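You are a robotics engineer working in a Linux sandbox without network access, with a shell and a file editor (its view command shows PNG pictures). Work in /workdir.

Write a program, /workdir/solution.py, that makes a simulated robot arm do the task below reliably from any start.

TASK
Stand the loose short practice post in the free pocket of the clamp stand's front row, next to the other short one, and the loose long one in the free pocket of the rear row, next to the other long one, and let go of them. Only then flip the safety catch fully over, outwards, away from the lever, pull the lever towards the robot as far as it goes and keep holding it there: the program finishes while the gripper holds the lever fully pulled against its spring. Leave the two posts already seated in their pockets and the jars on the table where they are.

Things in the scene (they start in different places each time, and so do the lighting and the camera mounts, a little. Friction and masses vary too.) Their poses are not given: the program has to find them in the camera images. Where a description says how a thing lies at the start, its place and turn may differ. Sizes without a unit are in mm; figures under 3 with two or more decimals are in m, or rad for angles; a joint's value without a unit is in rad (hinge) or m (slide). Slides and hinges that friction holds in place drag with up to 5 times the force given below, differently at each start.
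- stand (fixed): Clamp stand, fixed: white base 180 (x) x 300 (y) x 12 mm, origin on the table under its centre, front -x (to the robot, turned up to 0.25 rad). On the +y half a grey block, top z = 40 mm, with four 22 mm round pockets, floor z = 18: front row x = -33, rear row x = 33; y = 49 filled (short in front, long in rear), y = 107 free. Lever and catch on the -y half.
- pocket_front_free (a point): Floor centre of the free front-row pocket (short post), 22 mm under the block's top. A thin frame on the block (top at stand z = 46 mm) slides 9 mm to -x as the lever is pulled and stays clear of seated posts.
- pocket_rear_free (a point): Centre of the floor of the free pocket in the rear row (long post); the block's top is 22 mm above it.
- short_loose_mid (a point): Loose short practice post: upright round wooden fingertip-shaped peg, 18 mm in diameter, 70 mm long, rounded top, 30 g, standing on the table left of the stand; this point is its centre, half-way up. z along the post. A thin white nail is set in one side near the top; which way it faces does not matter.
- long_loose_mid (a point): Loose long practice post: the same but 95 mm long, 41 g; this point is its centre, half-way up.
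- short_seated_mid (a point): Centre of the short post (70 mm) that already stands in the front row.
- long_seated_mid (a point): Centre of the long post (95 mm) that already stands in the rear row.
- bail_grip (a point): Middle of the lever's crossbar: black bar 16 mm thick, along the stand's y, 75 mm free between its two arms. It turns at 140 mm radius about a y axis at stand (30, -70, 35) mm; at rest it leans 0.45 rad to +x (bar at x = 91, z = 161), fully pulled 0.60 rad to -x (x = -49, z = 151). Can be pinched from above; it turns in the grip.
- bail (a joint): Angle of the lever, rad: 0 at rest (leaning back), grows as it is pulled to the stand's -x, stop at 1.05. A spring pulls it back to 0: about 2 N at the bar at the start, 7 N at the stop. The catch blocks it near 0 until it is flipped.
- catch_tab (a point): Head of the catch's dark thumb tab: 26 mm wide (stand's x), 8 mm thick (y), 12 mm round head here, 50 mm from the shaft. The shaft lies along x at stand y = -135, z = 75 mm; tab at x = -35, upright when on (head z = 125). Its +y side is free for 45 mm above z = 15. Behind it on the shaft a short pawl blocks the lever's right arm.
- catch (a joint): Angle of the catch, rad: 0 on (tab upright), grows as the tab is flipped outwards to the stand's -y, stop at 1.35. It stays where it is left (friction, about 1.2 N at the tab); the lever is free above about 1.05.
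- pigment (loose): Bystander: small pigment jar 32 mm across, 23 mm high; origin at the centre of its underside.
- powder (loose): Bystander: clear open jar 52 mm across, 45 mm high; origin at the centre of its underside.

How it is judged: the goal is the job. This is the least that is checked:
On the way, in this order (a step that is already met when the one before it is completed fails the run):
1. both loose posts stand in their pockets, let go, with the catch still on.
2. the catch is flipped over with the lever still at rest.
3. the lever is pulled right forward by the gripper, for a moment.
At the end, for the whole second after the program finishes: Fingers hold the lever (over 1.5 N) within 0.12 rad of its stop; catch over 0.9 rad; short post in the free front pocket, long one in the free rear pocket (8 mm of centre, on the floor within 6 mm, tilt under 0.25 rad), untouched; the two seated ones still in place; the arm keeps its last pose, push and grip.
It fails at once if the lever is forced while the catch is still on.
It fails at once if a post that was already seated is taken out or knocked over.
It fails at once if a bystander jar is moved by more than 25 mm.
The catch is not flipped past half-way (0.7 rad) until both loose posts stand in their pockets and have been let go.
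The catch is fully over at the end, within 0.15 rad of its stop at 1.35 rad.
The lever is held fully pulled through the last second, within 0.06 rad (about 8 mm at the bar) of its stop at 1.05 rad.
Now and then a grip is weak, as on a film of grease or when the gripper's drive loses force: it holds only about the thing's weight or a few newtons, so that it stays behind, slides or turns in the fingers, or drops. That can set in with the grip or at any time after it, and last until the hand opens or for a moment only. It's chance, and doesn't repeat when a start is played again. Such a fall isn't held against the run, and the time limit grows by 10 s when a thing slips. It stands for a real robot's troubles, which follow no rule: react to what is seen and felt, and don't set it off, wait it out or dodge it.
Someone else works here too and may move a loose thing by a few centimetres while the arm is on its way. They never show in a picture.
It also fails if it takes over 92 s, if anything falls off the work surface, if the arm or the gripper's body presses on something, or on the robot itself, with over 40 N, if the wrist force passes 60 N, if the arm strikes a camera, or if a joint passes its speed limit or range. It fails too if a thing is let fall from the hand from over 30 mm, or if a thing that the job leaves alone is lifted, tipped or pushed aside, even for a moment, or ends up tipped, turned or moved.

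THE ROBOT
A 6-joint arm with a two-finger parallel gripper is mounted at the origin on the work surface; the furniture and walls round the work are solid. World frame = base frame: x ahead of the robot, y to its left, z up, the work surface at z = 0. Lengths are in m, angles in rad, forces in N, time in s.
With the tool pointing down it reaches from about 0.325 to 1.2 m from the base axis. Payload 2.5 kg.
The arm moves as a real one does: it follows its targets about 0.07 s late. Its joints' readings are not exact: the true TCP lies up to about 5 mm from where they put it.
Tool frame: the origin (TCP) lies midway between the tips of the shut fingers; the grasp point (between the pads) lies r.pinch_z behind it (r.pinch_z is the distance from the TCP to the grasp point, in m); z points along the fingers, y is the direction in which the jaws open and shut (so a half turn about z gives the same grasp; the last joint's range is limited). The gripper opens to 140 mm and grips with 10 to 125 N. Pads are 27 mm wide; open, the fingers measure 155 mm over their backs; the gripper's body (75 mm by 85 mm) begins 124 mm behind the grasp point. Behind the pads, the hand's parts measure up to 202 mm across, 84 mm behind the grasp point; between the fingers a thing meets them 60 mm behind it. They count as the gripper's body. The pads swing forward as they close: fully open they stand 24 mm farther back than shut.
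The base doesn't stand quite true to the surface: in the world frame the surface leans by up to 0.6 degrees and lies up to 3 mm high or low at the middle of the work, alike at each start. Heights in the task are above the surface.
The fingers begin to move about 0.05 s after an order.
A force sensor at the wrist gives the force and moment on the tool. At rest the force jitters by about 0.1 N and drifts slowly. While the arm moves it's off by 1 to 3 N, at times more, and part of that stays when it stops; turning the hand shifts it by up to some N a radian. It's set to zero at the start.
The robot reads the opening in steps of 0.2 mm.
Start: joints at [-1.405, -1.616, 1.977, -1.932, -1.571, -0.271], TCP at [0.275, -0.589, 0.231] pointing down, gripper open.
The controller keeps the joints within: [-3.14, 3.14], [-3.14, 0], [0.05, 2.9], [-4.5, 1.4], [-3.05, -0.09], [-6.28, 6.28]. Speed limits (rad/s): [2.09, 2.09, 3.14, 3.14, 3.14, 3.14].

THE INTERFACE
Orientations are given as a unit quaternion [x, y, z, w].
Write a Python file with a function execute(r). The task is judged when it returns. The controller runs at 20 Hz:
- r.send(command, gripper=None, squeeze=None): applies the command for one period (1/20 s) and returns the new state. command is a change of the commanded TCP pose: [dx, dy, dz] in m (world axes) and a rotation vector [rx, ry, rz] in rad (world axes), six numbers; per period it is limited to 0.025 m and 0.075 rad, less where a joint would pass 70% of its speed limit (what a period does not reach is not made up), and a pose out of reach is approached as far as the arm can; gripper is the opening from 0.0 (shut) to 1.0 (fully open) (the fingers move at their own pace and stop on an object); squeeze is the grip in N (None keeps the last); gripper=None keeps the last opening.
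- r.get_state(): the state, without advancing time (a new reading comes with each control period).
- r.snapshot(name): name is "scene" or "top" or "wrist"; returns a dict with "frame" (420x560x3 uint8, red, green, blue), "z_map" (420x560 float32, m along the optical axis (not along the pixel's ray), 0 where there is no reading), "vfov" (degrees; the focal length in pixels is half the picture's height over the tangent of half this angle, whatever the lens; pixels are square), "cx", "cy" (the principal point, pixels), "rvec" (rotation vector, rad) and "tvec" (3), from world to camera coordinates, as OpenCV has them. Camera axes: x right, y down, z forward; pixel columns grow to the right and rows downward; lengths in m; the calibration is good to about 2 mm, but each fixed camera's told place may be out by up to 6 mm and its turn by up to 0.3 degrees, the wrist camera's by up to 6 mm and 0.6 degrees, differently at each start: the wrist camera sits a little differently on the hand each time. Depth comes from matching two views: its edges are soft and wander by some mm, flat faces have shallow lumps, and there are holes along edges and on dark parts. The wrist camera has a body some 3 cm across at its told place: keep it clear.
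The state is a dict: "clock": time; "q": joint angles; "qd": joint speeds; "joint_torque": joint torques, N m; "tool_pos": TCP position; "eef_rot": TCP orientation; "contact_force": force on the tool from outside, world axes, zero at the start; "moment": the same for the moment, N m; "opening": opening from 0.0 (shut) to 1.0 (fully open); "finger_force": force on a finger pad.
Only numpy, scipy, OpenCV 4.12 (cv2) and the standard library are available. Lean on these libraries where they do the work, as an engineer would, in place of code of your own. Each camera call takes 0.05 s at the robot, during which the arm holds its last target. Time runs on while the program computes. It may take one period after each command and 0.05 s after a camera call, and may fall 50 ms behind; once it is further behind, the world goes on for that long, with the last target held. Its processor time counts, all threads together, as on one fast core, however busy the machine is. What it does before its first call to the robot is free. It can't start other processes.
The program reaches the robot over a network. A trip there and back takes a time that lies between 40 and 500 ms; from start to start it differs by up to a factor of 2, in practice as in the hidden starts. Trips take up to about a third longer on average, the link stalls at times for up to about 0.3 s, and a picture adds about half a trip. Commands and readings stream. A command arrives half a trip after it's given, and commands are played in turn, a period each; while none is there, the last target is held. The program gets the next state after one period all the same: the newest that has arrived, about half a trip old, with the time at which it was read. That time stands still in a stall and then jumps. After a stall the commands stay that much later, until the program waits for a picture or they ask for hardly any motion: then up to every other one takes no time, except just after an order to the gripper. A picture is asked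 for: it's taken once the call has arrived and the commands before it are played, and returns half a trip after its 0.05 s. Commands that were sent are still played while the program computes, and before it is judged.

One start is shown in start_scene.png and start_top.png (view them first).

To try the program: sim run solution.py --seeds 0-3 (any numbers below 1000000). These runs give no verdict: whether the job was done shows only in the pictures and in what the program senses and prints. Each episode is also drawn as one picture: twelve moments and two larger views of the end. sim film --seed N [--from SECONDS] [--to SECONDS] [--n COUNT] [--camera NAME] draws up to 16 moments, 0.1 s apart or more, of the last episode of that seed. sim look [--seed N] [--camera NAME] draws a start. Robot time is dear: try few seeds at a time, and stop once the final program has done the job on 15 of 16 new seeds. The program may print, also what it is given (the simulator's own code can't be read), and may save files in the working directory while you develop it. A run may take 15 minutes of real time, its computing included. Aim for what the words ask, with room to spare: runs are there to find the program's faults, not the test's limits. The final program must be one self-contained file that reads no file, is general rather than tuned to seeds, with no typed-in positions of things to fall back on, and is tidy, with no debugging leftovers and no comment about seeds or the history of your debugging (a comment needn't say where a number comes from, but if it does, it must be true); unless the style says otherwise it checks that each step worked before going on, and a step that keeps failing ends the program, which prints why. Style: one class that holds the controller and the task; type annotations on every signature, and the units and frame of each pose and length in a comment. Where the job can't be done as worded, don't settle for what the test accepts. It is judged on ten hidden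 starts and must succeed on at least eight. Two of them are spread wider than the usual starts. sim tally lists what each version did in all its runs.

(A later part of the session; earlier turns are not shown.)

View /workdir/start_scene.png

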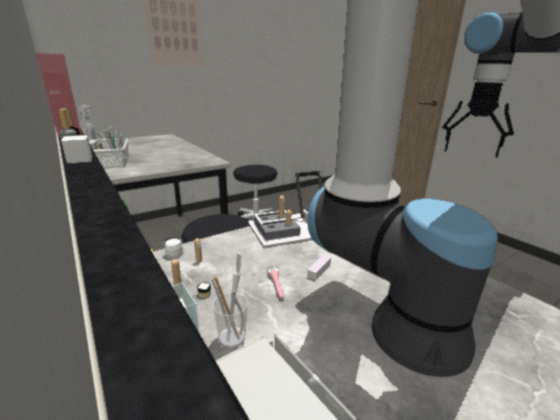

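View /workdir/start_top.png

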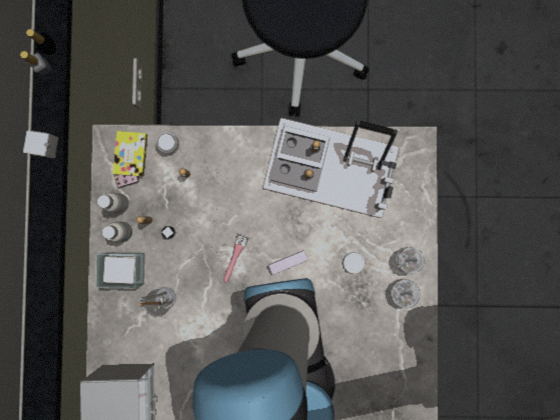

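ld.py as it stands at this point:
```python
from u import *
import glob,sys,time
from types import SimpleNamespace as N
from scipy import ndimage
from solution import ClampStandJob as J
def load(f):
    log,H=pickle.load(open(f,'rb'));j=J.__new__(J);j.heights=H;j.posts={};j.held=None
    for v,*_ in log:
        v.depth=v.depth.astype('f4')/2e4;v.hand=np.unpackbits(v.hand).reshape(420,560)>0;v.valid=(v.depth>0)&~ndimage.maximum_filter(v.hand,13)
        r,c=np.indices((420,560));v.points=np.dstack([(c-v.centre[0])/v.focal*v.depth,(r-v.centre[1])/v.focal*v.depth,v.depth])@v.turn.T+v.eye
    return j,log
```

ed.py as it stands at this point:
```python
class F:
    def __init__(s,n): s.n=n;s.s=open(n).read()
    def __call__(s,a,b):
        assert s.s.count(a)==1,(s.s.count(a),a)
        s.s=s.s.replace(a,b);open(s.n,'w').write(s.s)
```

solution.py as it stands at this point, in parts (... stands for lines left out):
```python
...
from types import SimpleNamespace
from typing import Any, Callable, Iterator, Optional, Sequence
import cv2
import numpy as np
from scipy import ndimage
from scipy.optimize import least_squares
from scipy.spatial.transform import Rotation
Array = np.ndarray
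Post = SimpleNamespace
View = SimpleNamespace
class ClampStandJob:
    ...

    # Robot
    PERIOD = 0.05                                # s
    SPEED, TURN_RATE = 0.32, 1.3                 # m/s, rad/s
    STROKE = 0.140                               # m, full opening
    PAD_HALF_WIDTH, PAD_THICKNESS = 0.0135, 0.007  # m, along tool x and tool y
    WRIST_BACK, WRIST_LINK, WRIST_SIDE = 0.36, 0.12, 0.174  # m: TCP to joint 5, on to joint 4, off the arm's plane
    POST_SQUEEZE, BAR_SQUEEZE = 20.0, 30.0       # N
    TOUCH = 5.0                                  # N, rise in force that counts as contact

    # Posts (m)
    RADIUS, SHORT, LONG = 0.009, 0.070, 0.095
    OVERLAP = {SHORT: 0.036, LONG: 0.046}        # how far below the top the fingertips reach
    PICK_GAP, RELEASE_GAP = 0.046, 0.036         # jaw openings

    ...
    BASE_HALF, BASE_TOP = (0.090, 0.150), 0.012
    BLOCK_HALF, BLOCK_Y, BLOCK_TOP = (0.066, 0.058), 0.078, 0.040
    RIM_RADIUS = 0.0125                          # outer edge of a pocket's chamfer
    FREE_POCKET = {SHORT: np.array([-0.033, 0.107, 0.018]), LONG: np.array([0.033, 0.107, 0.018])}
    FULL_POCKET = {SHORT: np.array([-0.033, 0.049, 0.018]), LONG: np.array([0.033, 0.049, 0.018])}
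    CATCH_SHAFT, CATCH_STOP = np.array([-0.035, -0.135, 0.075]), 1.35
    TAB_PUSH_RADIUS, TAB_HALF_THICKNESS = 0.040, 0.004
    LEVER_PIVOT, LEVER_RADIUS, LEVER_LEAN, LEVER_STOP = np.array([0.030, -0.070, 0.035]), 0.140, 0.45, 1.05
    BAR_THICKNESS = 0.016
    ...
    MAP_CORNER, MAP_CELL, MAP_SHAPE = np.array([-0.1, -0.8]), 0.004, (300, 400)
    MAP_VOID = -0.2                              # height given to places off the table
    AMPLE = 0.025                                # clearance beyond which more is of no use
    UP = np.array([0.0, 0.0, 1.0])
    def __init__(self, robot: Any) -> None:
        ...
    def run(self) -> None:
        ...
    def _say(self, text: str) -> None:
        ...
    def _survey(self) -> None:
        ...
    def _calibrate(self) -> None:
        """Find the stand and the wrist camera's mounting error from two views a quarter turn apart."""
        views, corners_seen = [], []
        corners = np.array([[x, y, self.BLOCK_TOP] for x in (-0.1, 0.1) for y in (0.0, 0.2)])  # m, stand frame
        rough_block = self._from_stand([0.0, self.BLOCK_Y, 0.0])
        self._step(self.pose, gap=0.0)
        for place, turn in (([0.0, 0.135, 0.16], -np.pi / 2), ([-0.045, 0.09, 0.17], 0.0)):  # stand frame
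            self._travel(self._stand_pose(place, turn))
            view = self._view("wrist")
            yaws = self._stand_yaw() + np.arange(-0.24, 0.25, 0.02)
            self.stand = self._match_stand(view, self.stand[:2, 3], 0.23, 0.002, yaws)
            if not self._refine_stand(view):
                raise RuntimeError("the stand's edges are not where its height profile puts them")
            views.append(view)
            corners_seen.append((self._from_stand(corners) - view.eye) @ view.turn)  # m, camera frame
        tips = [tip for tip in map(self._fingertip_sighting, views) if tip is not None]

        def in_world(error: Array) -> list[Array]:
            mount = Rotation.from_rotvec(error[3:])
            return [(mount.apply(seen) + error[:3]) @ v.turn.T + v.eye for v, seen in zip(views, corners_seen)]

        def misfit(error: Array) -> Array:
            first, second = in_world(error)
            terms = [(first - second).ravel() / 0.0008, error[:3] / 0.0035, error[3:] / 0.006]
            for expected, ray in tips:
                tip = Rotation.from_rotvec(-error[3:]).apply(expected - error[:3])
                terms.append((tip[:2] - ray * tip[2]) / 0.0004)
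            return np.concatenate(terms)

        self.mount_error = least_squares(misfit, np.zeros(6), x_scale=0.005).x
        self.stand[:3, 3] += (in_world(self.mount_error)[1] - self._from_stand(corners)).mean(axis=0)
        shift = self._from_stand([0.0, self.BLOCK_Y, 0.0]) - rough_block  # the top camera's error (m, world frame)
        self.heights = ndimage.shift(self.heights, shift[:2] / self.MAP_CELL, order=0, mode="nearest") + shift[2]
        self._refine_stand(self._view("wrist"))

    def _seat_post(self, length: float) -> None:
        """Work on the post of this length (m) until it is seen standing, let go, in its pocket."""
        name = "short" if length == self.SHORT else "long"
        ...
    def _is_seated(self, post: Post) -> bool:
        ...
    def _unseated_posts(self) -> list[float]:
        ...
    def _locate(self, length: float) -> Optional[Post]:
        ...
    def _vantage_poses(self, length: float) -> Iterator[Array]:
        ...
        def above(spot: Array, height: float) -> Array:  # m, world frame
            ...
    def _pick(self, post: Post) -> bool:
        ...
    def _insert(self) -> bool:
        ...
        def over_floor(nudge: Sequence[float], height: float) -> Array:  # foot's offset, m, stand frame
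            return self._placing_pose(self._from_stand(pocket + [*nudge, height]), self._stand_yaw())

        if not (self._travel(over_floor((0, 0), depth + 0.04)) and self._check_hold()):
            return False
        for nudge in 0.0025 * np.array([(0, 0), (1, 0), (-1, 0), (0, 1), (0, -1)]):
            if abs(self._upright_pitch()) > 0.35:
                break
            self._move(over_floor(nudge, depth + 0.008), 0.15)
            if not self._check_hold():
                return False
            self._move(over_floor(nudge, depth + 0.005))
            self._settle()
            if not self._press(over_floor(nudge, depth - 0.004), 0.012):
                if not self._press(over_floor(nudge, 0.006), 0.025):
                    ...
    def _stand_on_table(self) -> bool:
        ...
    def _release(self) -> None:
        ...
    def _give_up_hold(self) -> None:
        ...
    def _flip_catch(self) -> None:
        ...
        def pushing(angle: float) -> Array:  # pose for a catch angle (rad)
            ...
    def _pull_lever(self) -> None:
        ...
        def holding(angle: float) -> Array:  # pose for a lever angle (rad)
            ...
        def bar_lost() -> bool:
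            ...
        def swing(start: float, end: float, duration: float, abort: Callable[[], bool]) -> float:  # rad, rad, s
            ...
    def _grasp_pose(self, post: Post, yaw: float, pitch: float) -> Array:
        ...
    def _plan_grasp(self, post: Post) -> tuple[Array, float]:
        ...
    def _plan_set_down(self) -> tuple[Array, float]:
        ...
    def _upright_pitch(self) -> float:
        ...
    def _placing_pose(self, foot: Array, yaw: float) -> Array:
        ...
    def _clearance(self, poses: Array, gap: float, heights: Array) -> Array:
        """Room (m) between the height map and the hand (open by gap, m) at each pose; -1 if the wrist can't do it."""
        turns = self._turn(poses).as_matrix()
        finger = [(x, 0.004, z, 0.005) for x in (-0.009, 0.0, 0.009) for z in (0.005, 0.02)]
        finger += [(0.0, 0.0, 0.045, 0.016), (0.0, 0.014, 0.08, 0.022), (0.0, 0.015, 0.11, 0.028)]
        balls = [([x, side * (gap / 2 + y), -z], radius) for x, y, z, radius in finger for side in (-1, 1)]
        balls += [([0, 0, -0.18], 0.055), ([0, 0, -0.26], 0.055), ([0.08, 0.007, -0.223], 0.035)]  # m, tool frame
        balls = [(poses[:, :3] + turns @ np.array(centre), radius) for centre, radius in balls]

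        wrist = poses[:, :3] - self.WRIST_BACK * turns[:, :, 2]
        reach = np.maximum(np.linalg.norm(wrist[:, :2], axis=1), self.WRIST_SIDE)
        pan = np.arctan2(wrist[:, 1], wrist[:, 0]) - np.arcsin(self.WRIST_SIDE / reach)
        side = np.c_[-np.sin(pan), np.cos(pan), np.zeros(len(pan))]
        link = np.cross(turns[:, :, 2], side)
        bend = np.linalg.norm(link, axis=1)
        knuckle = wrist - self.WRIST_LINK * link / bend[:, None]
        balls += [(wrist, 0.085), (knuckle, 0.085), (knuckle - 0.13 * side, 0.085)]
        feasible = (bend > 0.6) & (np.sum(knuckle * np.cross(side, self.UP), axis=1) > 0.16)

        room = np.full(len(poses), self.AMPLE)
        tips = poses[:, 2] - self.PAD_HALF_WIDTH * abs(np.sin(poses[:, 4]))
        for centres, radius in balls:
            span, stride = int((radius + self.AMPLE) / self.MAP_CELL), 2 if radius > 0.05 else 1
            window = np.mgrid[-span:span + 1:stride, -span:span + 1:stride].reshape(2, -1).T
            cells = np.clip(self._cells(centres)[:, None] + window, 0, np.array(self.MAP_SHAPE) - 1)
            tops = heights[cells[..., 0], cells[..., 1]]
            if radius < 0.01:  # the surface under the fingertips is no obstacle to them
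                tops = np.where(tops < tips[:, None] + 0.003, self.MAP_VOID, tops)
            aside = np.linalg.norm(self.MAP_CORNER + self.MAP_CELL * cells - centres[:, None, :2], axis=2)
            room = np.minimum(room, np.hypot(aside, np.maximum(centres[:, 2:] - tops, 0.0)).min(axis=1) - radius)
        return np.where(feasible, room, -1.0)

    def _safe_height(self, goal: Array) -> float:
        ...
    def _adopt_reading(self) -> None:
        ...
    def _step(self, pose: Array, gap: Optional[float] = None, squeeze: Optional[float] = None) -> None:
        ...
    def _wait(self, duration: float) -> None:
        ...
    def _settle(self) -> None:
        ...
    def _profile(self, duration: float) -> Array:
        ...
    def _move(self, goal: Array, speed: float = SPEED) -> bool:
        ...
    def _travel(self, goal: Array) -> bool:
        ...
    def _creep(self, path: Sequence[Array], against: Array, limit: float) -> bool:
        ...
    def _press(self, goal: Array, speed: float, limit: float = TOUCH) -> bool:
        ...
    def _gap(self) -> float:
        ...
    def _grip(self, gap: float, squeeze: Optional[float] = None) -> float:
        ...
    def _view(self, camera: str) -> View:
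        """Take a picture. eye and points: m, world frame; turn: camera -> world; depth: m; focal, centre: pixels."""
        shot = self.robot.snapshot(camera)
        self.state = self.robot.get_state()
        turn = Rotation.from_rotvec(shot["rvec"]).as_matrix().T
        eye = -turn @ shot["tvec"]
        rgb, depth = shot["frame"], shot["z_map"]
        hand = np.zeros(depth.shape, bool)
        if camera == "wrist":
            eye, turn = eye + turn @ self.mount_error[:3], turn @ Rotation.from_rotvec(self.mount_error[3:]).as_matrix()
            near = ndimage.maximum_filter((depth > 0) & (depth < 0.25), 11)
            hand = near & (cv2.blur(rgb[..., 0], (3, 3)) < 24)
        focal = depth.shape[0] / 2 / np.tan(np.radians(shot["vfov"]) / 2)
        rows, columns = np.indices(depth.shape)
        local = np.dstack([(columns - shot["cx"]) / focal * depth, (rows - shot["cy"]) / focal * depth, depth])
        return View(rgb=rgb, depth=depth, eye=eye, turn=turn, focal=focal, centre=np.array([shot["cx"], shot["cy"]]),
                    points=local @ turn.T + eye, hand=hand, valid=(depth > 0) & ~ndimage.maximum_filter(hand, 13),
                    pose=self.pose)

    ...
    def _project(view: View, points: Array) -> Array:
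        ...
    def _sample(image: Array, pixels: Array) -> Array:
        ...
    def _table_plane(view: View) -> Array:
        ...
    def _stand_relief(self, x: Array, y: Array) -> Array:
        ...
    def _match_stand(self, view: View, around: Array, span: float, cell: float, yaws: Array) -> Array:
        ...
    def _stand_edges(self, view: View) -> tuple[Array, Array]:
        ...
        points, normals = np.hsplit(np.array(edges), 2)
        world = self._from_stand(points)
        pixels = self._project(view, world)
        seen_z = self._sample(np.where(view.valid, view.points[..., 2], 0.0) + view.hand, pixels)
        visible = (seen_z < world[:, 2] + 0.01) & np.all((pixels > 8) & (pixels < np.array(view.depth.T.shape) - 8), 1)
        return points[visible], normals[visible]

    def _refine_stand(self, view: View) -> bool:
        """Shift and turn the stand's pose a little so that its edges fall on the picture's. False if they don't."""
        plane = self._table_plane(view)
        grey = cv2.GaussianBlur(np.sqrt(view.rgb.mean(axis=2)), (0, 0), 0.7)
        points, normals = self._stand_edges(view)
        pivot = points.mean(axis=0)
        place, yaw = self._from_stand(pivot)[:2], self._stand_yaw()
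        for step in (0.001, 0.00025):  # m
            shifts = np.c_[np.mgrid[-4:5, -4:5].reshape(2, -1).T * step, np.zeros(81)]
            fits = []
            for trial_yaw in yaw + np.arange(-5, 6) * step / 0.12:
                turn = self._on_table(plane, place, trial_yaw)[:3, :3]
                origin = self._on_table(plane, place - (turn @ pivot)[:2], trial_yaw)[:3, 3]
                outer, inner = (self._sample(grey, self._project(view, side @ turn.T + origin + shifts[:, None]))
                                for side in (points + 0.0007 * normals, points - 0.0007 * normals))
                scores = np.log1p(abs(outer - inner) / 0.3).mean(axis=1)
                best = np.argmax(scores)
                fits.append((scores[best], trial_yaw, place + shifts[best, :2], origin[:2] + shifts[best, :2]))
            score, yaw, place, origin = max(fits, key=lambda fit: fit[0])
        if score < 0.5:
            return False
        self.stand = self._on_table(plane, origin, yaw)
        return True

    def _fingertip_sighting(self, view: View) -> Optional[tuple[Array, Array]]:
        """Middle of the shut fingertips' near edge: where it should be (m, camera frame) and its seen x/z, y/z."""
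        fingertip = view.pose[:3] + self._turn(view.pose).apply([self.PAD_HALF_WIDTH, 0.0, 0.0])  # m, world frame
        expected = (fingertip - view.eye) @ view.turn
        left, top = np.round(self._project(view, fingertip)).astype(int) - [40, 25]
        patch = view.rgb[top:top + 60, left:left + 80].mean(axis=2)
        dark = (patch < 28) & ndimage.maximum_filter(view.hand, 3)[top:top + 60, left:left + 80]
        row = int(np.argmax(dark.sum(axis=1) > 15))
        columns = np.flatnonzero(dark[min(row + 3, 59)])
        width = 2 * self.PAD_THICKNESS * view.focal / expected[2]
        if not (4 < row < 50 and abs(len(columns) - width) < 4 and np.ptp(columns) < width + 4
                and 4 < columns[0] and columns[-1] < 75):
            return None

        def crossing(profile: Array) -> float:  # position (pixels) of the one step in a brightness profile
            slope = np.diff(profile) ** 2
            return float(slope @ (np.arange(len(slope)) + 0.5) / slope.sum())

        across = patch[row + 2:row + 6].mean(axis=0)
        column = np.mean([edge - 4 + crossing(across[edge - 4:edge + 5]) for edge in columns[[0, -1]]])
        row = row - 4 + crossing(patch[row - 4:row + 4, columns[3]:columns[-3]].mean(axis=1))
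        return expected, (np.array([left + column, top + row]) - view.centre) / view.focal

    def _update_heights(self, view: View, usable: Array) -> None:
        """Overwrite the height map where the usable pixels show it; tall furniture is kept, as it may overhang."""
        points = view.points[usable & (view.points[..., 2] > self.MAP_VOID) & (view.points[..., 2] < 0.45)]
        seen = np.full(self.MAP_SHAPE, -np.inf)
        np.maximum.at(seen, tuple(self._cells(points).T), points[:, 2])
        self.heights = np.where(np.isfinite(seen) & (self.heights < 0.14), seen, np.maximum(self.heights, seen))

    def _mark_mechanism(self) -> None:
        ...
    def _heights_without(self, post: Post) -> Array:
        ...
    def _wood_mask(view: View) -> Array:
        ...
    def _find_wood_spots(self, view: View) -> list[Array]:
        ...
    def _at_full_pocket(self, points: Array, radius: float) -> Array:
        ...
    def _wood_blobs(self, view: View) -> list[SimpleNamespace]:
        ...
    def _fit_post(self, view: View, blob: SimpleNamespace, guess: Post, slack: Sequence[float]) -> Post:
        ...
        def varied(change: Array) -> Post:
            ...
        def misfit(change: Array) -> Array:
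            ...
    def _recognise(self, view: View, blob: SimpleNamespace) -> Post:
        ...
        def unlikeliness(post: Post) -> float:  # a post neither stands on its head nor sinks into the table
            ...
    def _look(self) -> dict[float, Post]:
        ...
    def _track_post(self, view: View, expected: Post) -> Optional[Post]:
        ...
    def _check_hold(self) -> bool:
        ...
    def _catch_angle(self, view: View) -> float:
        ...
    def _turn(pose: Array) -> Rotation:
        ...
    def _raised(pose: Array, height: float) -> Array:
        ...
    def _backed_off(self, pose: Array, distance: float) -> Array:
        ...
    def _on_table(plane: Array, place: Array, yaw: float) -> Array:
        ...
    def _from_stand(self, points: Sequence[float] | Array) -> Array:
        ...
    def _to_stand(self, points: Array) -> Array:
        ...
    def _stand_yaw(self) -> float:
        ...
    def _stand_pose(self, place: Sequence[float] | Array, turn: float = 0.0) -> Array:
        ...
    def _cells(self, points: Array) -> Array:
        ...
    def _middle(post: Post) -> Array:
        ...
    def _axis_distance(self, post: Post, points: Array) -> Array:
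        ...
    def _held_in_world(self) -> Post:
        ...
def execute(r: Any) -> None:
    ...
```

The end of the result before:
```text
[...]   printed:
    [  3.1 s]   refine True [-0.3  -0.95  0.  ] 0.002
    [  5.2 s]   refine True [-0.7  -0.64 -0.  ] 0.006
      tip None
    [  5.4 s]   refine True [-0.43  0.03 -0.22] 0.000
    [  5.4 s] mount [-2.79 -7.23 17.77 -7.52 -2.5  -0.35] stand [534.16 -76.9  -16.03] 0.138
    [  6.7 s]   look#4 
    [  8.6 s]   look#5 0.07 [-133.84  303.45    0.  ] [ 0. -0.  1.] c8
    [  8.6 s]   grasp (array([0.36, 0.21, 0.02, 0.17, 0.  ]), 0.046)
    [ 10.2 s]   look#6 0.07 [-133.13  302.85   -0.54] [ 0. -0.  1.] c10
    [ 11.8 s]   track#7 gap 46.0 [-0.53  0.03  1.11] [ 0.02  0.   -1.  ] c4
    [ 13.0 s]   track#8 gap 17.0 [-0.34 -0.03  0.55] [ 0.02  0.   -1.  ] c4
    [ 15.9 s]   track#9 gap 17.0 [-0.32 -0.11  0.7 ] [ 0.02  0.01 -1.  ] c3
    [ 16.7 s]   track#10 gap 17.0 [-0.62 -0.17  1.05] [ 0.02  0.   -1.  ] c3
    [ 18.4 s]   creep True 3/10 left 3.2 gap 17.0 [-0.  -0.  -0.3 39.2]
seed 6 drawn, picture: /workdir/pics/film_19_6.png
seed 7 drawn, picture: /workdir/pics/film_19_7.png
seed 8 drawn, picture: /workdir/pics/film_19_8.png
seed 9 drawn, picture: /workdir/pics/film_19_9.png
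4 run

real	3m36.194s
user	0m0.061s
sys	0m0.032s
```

```bash
cd /workdir; ls d; cat > t4.py <<'E'
from ld import *
ims=[]
for f in sorted(glob.glob('d/r*.pkl')):
    j,log=load(f)
    for i in (1,2):
        v=log[i][0];ims.append(cv2.resize(((v.rgb[190:280,215:315,::-1]/255)**.5*255).astype('u1'),None,fx=2.5,fy=2.5));r=j._fingertip_sighting(v)
        Pt=j._turn(v.pose).inv().apply((v.points-v.pose[:3]).reshape(-1,3)).reshape(420,560,3)
        k=ndimage.minimum_filter(v.hand,9)&(v.depth>0)&(Pt[...,2]>-.055)&(Pt[...,2]<-.005)
        print(f,r and (r[0][:2]-r[1]*r[0][2])*1e3,'face',13.5-np.median(Pt[k][:,0])*1e3,'dark',np.median(v.rgb[k]))
ims=(ims+[ims[0]*0]*18)[:18];cv2.imwrite('pics/a.png',np.vstack([np.hstack(ims[i:i+6]) for i in(0,6,12)]))
E
python3 t4.py; sim film --seed 9 --from 3 --to 5.3 --n 4 --camera wrist
```

View /workdir/pics/a.png

View /workdir/pics/film_19_6.png

View /workdir/pics/film_19_8.png

```text
r472_-68.pkl
r492_-166.pkl
r495_-51.pkl
r497_-60.pkl
r521_-7.pkl
r531_-17.pkl
r538_-50.pkl
s0.pkl
s1.pkl
s2.pkl
s3.pkl
s4.pkl
s5.pkl
w468_-63.pkl
w516_4.pkl
w532_-79.pkl
d/r472_-68.pkl [-1.8651 -4.9599] face 5.8578461202501035 dark 3.0
d/r472_-68.pkl [-1.8773 -4.8416] face 5.66551422755472 dark 3.0
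d/r492_-166.pkl [-0.3427 -1.7646] face 0.6923303664633345 dark 7.0
d/r492_-166.pkl [-0.3588 -1.5144] face 0.3910589329760885 dark 5.0
d/r495_-51.pkl [ 1.1507 -2.8321] face 2.358759385682701 dark 4.0
d/r495_-51.pkl [ 1.1469 -2.7394] face 2.2194403720807365 dark 3.0
d/r497_-60.pkl [-2.0728 -2.8123] face 1.963734713730883 dark 3.0
d/r497_-60.pkl [-2.0844 -2.723 ] face 1.710012295792966 dark 2.0
d/r521_-7.pkl [ 0.8737 -2.2429] face 1.914365467316749 dark 5.0
d/r521_-7.pkl [ 0.9048 -1.9949] face 1.6474155522785274 dark 2.0
d/r531_-17.pkl [-2.1481  3.8288] face -3.156380450016634 dark 6.0
d/r531_-17.pkl [-2.1149  3.8669] face -3.3915091856796096 dark 3.0
d/r538_-50.pkl None face 0.7570765568755231 dark 21.0
d/r538_-50.pkl [-0.5701  1.3355] face 0.5352512820292574 dark 12.0
picture: /workdir/pics/part_0_9.png
```

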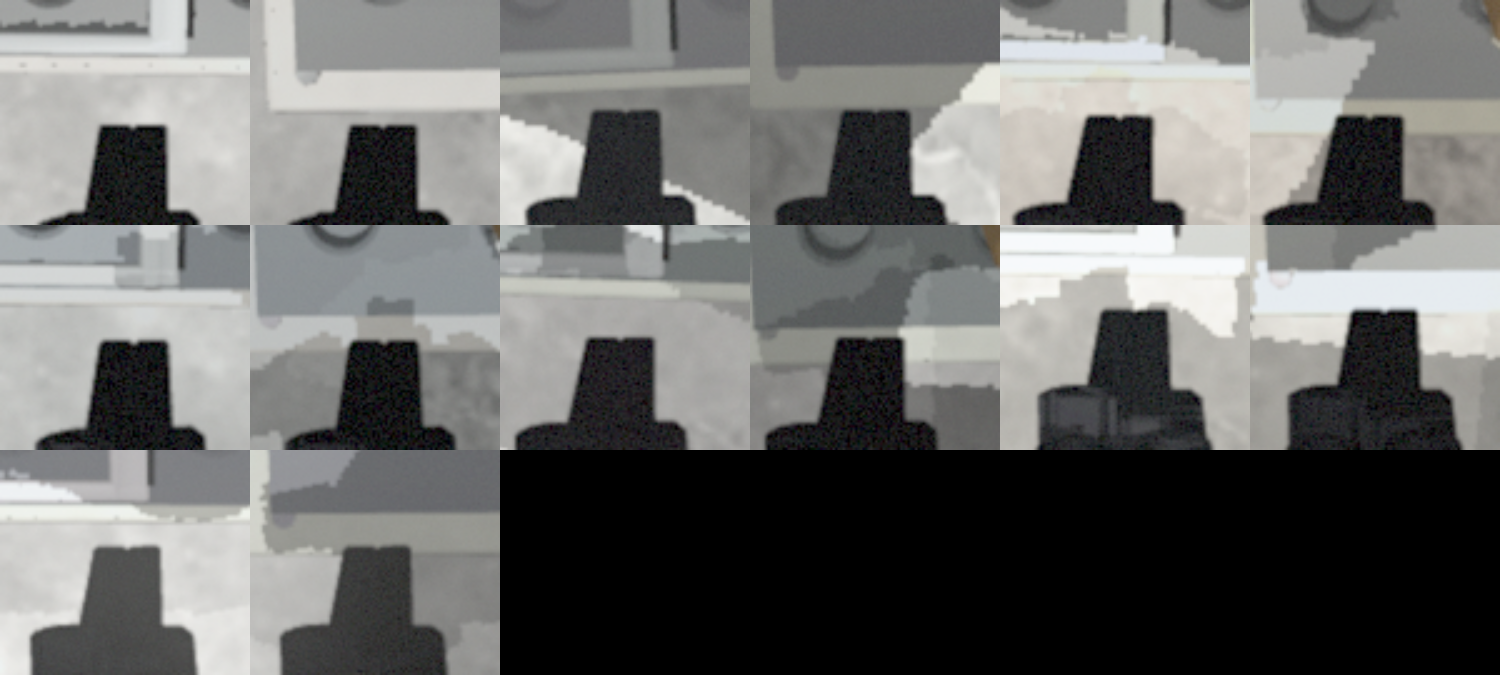

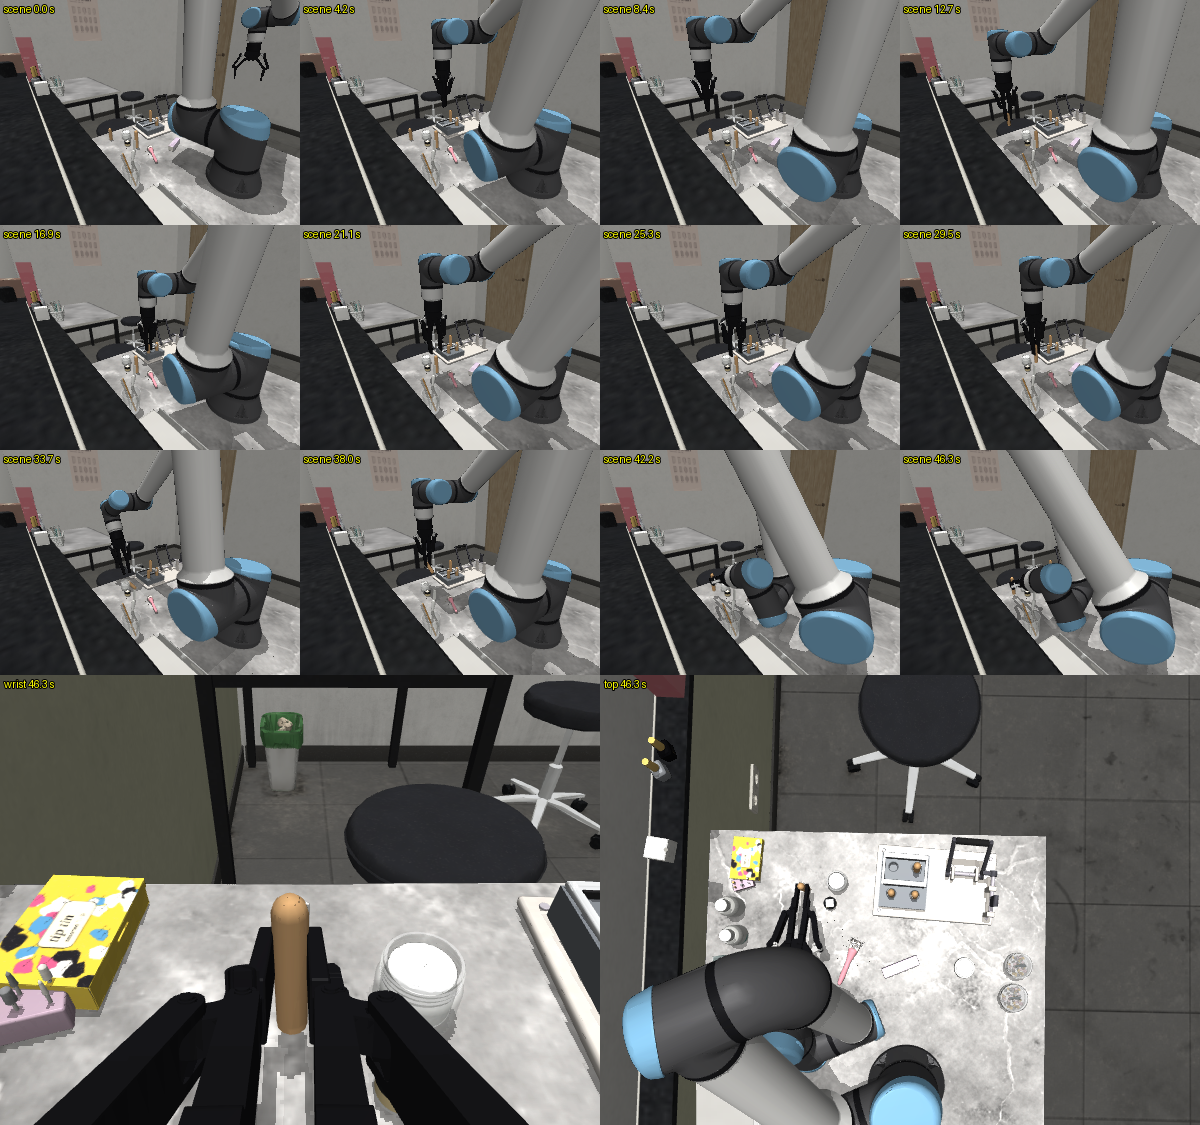

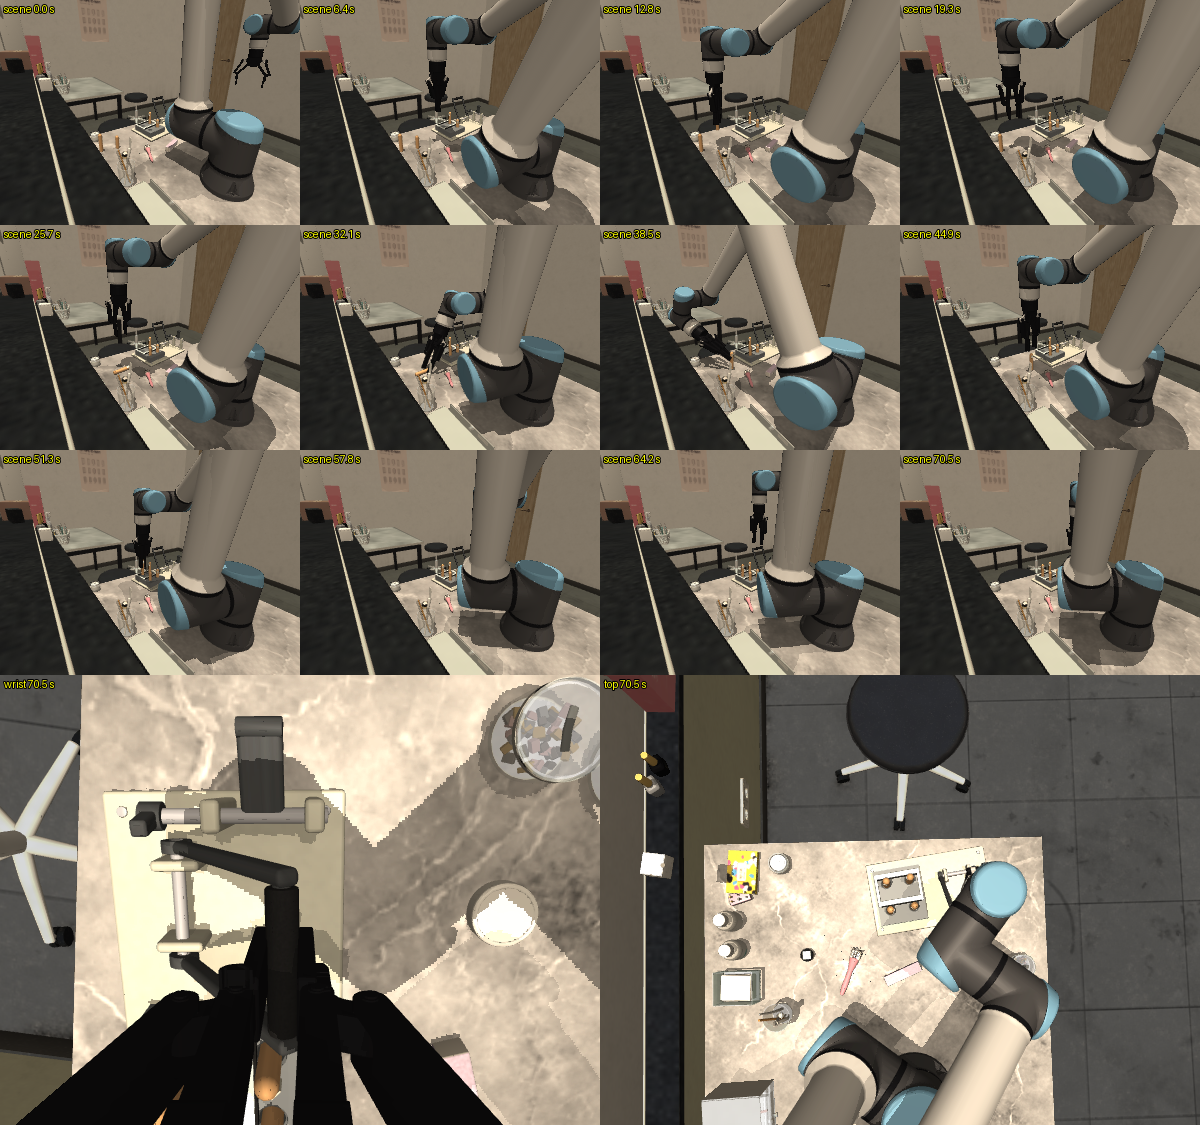

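```bash
cd /workdir; python3 - <<'E'
from ed import F
rep=F('solution.py')
rep("""            near = ndimage.maximum_filter((depth > 0) & (depth < 0.25), 11)
            hand = near & (cv2.blur(rgb[..., 0], (3, 3)) < 24)
""","""            red, near = cv2.blur(rgb[..., 0], (3, 3)), (depth > 0) & (depth < self.HAND_DEPTH)
            colourless = red < cv2.blur(rgb[..., 2], (3, 3)) + 14.0
            hand = ndimage.maximum_filter(near, 11) & colourless & (red < 24 + 1.5 * np.median(red[near]))
""")
rep("""    POST_SQUEEZE, BAR_SQUEEZE = 20.0, 30.0       # N
""","""    HAND_DEPTH = 0.25                            # m, along the wrist camera's axis, to just past the fingertips
    POST_SQUEEZE, BAR_SQUEEZE = 13.0, 30.0       # N; a post that is jammed slides before the wrist is overloaded
""")
s=rep.s;a=s.index("    def _fingertip_sighting");b=s.index("    def _update_heights")
rep(s[a:b],'''    def _finger_sighting(self, view: View) -> SimpleNamespace:
        """The shut fingers in the camera frame: their near face's normal, a point measured on it (m), and the middle
        of their near tip edge, both where it should be (m) and where it is seen (x/z, y/z)."""
        turn = self._turn(view.pose).as_matrix()
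        fingertip = view.pose[:3] + self.PAD_HALF_WIDTH * turn[:, 0]  # m, world frame
        tip = (fingertip - view.eye) @ view.turn
        behind = (fingertip - view.points) @ turn[:, 2]
        solid = ndimage.maximum_filter(view.depth, 9) < self.HAND_DEPTH
        face = view.points[solid & (view.depth > 0) & (behind > 0.005) & (behind < 0.055)]
        if len(face) < 30:
            raise RuntimeError("the wrist camera does not see the fingers")
        face = face[np.argsort(face @ turn[:, 0])[len(face) // 2]]

        # The tip is a dark box: look for the place where its end and both its sides show as steps in brightness.
        grey = cv2.GaussianBlur(view.rgb.mean(axis=2), (0, 0), 0.7)
        half = self.PAD_THICKNESS * view.focal / tip[2]  # pixels
        places = self._project(view, fingertip) + np.mgrid[-20:20:0.25, -20:20:0.25].reshape(2, -1).T
        edges = [(np.linspace([4 - half, 0], [half - 4, 0], 8), [0, -1])]
        edges += [(np.linspace([side * half, 2], [side * half, 6], 4), [side, 0]) for side in (-1, 1)]
        steps = [(self._sample(grey, places[:, None] + edge + out) - self._sample(grey, places[:, None] + edge - out))
                 for edge, out in edges]
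        place = places[np.argmax(sum(np.log1p(np.maximum(step, 0.0)).mean(axis=1) for step in steps))]
        return SimpleNamespace(normal=turn[:, 0] @ view.turn, face=(face - view.eye) @ view.turn, tip=tip,
                               ray=(place - view.centre) / view.focal)

''')
rep("tips = [tip for tip in map(self._fingertip_sighting, views) if tip is not None]","sightings = [self._finger_sighting(view) for view in views]")
rep("""            for expected, ray in tips:
                tip = Rotation.from_rotvec(-error[3:]).apply(expected - error[:3])
                terms.append((tip[:2] - ray * tip[2]) / 0.0004)
""","""            for seen in sightings:
                tip = Rotation.from_rotvec(-error[3:]).apply(seen.tip - error[:3])
                off = np.r_[(tip[:2] - seen.ray * tip[2]) / 0.0004, (tip - seen.face) @ seen.normal / 0.0007]
                terms.append(np.sign(off) * np.sqrt(4 * np.log1p(off ** 2 / 4)))  # a false sighting counts for little
""")
rep("""x_scale=0.005).x
""","""x_scale=0.005).x
        if np.linalg.norm(self.mount_error[:3]) > 0.013:
            raise RuntimeError("the wrist camera's calibration is implausible")
""")
rep("""        feasible = (bend > 0.6) & (np.sum(knuckle * np.cross(side, self.UP), axis=1) > 0.16)
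""","""        outwards = reach > np.linalg.norm(poses[:, :2], axis=1)  # a steep lean towards the base folds the arm up
        feasible = (bend > 0.6) & (reach > 0.325) & (outwards | (abs(poses[:, 4]) < 0.5))
""")
rep("over_floor(nudge, 0.006), 0.025","over_floor(nudge, 0.008), 0.02")
rep=F('devtail.py')
s=rep.s;a=s.index("    def _fingertip_sighting");b=s.index("    def _refine_stand")
rep(s[a:b],"""    def _finger_sighting(s,v):
        r=super()._finger_sighting(v);print('  tip',(r.tip[:2]-r.ray*r.tip[2])*1e3,round((r.tip-r.face)@r.normal*1e3,2));return r
""")
E
cat > t4.py <<'E'
from ld import *
for f in sorted(glob.glob('d/r*.pkl')):
    j,log=load(f)
    for i in (1,2):
        r=j._finger_sighting(log[i][0]);print(f,(r.tip[:2]-r.ray*r.tip[2])*1e3,round((r.tip-r.face)@r.normal*1e3,2))
E
python3 t4.py
cat > sh.py <<'E'
from ld import *
j,log=load(sys.argv[1]);ims=[]
for i in map(int,sys.argv[2:]):
    v,j.stand,*_=log[i];im=v.rgb[...,::-1].copy()
    cv2.drawContours(im,cv2.findContours(j._wood_mask(v).astype('u1'),1,1)[0],-1,(255,0,0),1)
    for b in j._wood_blobs(v):
        p=j._recognise(v,b);print(i,p.length,j._to_stand(p.foot)*1e3,p.axis,round(p.cost),b.hidden.mean())
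        uv=j._project(v,np.array([p.foot,p.foot+p.axis*p.length])).astype(int).tolist();cv2.arrowedLine(im,*uv,(0,255,0))
    cv2.putText(im,str(i),(5,20),1,1.5,(0,255,255));ims.append(im)
while len(ims)%3:ims.append(ims[0]*0)
cv2.imwrite('pics/a.png',np.vstack([np.hstack(ims[i:i+3]) for i in range(0,len(ims),3)]))
E
python3 sh.py d/r495_-51.pkl 15 16 17 18 21 22
```

View /workdir/pics/a.png

```text
d/r472_-68.pkl [-1.8812 -4.7029] 5.88
d/r472_-68.pkl [-1.8818 -4.7045] 5.68
d/r492_-166.pkl [-0.4031 -1.4781] 0.68
d/r492_-166.pkl [-0.4032 -1.3442] 0.47
d/r495_-51.pkl [ 1.0751 -2.5533] 2.41
d/r495_-51.pkl [ 1.0753 -2.4195] 2.31
d/r497_-60.pkl [-2.0158 -2.5533] 1.99
d/r497_-60.pkl [-2.1507 -2.4195] 1.73
d/r521_-7.pkl [ 0.9405 -2.0154] 1.93
d/r521_-7.pkl [ 0.9409 -1.8818] 1.7
d/r531_-17.pkl [-2.1498  3.8965] -3.11
d/r531_-17.pkl [-2.1506  4.0324] -3.35
d/r538_-50.pkl [-0.5375  1.2093] 0.7
d/r538_-50.pkl [-0.5377  1.3441] 0.58
15 0.095 [-21.4306 336.1309   8.0882] [ 0.0742 -0.9972 -0.0023] 8 0.5
15 0.07 [-62.8048 289.4466  28.9045] [ 0.5917  0.7331 -0.3355] 11 0.625
15 0.07 [-35.6414 108.623   16.8571] [0.0205 0.003  0.9998] 11 0.0
16 0.095 [-35.6379 336.76     9.2107] [ 0.0702 -0.9973 -0.0215] 8 0.46875
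16 0.07 [-36.8844 106.8481  17.3545] [0.0403 0.0361 0.9985] 12 0.0
17 0.095 [-37.7436 336.5171   8.5674] [ 0.0727 -0.9974 -0.0002] 28 0.0
17 0.07 [-36.5817 105.7916  17.6918] [0.0205 0.0528 0.9984] 7 0.0
18 0.07 [-105.845   367.0344  -33.995 ] [ 0.0481 -0.7589  0.6495] 52 0.28125
18 0.095 [-36.4316 336.0614   5.7484] [ 0.0717 -0.9971  0.0265] 9 0.0
21 0.095 [-155.2117  322.8532  -61.6132] [0.6108 0.1652 0.7743] 75 0.0
21 0.095 [-42.2149 241.0064  30.1074] [-0.0108 -0.0006  0.9999] 7 0.1875
21 0.07 [-34.729  106.7275  18.0329] [-0.0018  0.0098  1.    ] 6 0.0
22 0.095 [-41.5997 240.7494  -0.1797] [0.0273 0.0241 0.9993] 5 0.0
22 0.07 [-35.1946 107.054   18.0192] [ 0.0063 -0.      1.    ] 5 0.0
```

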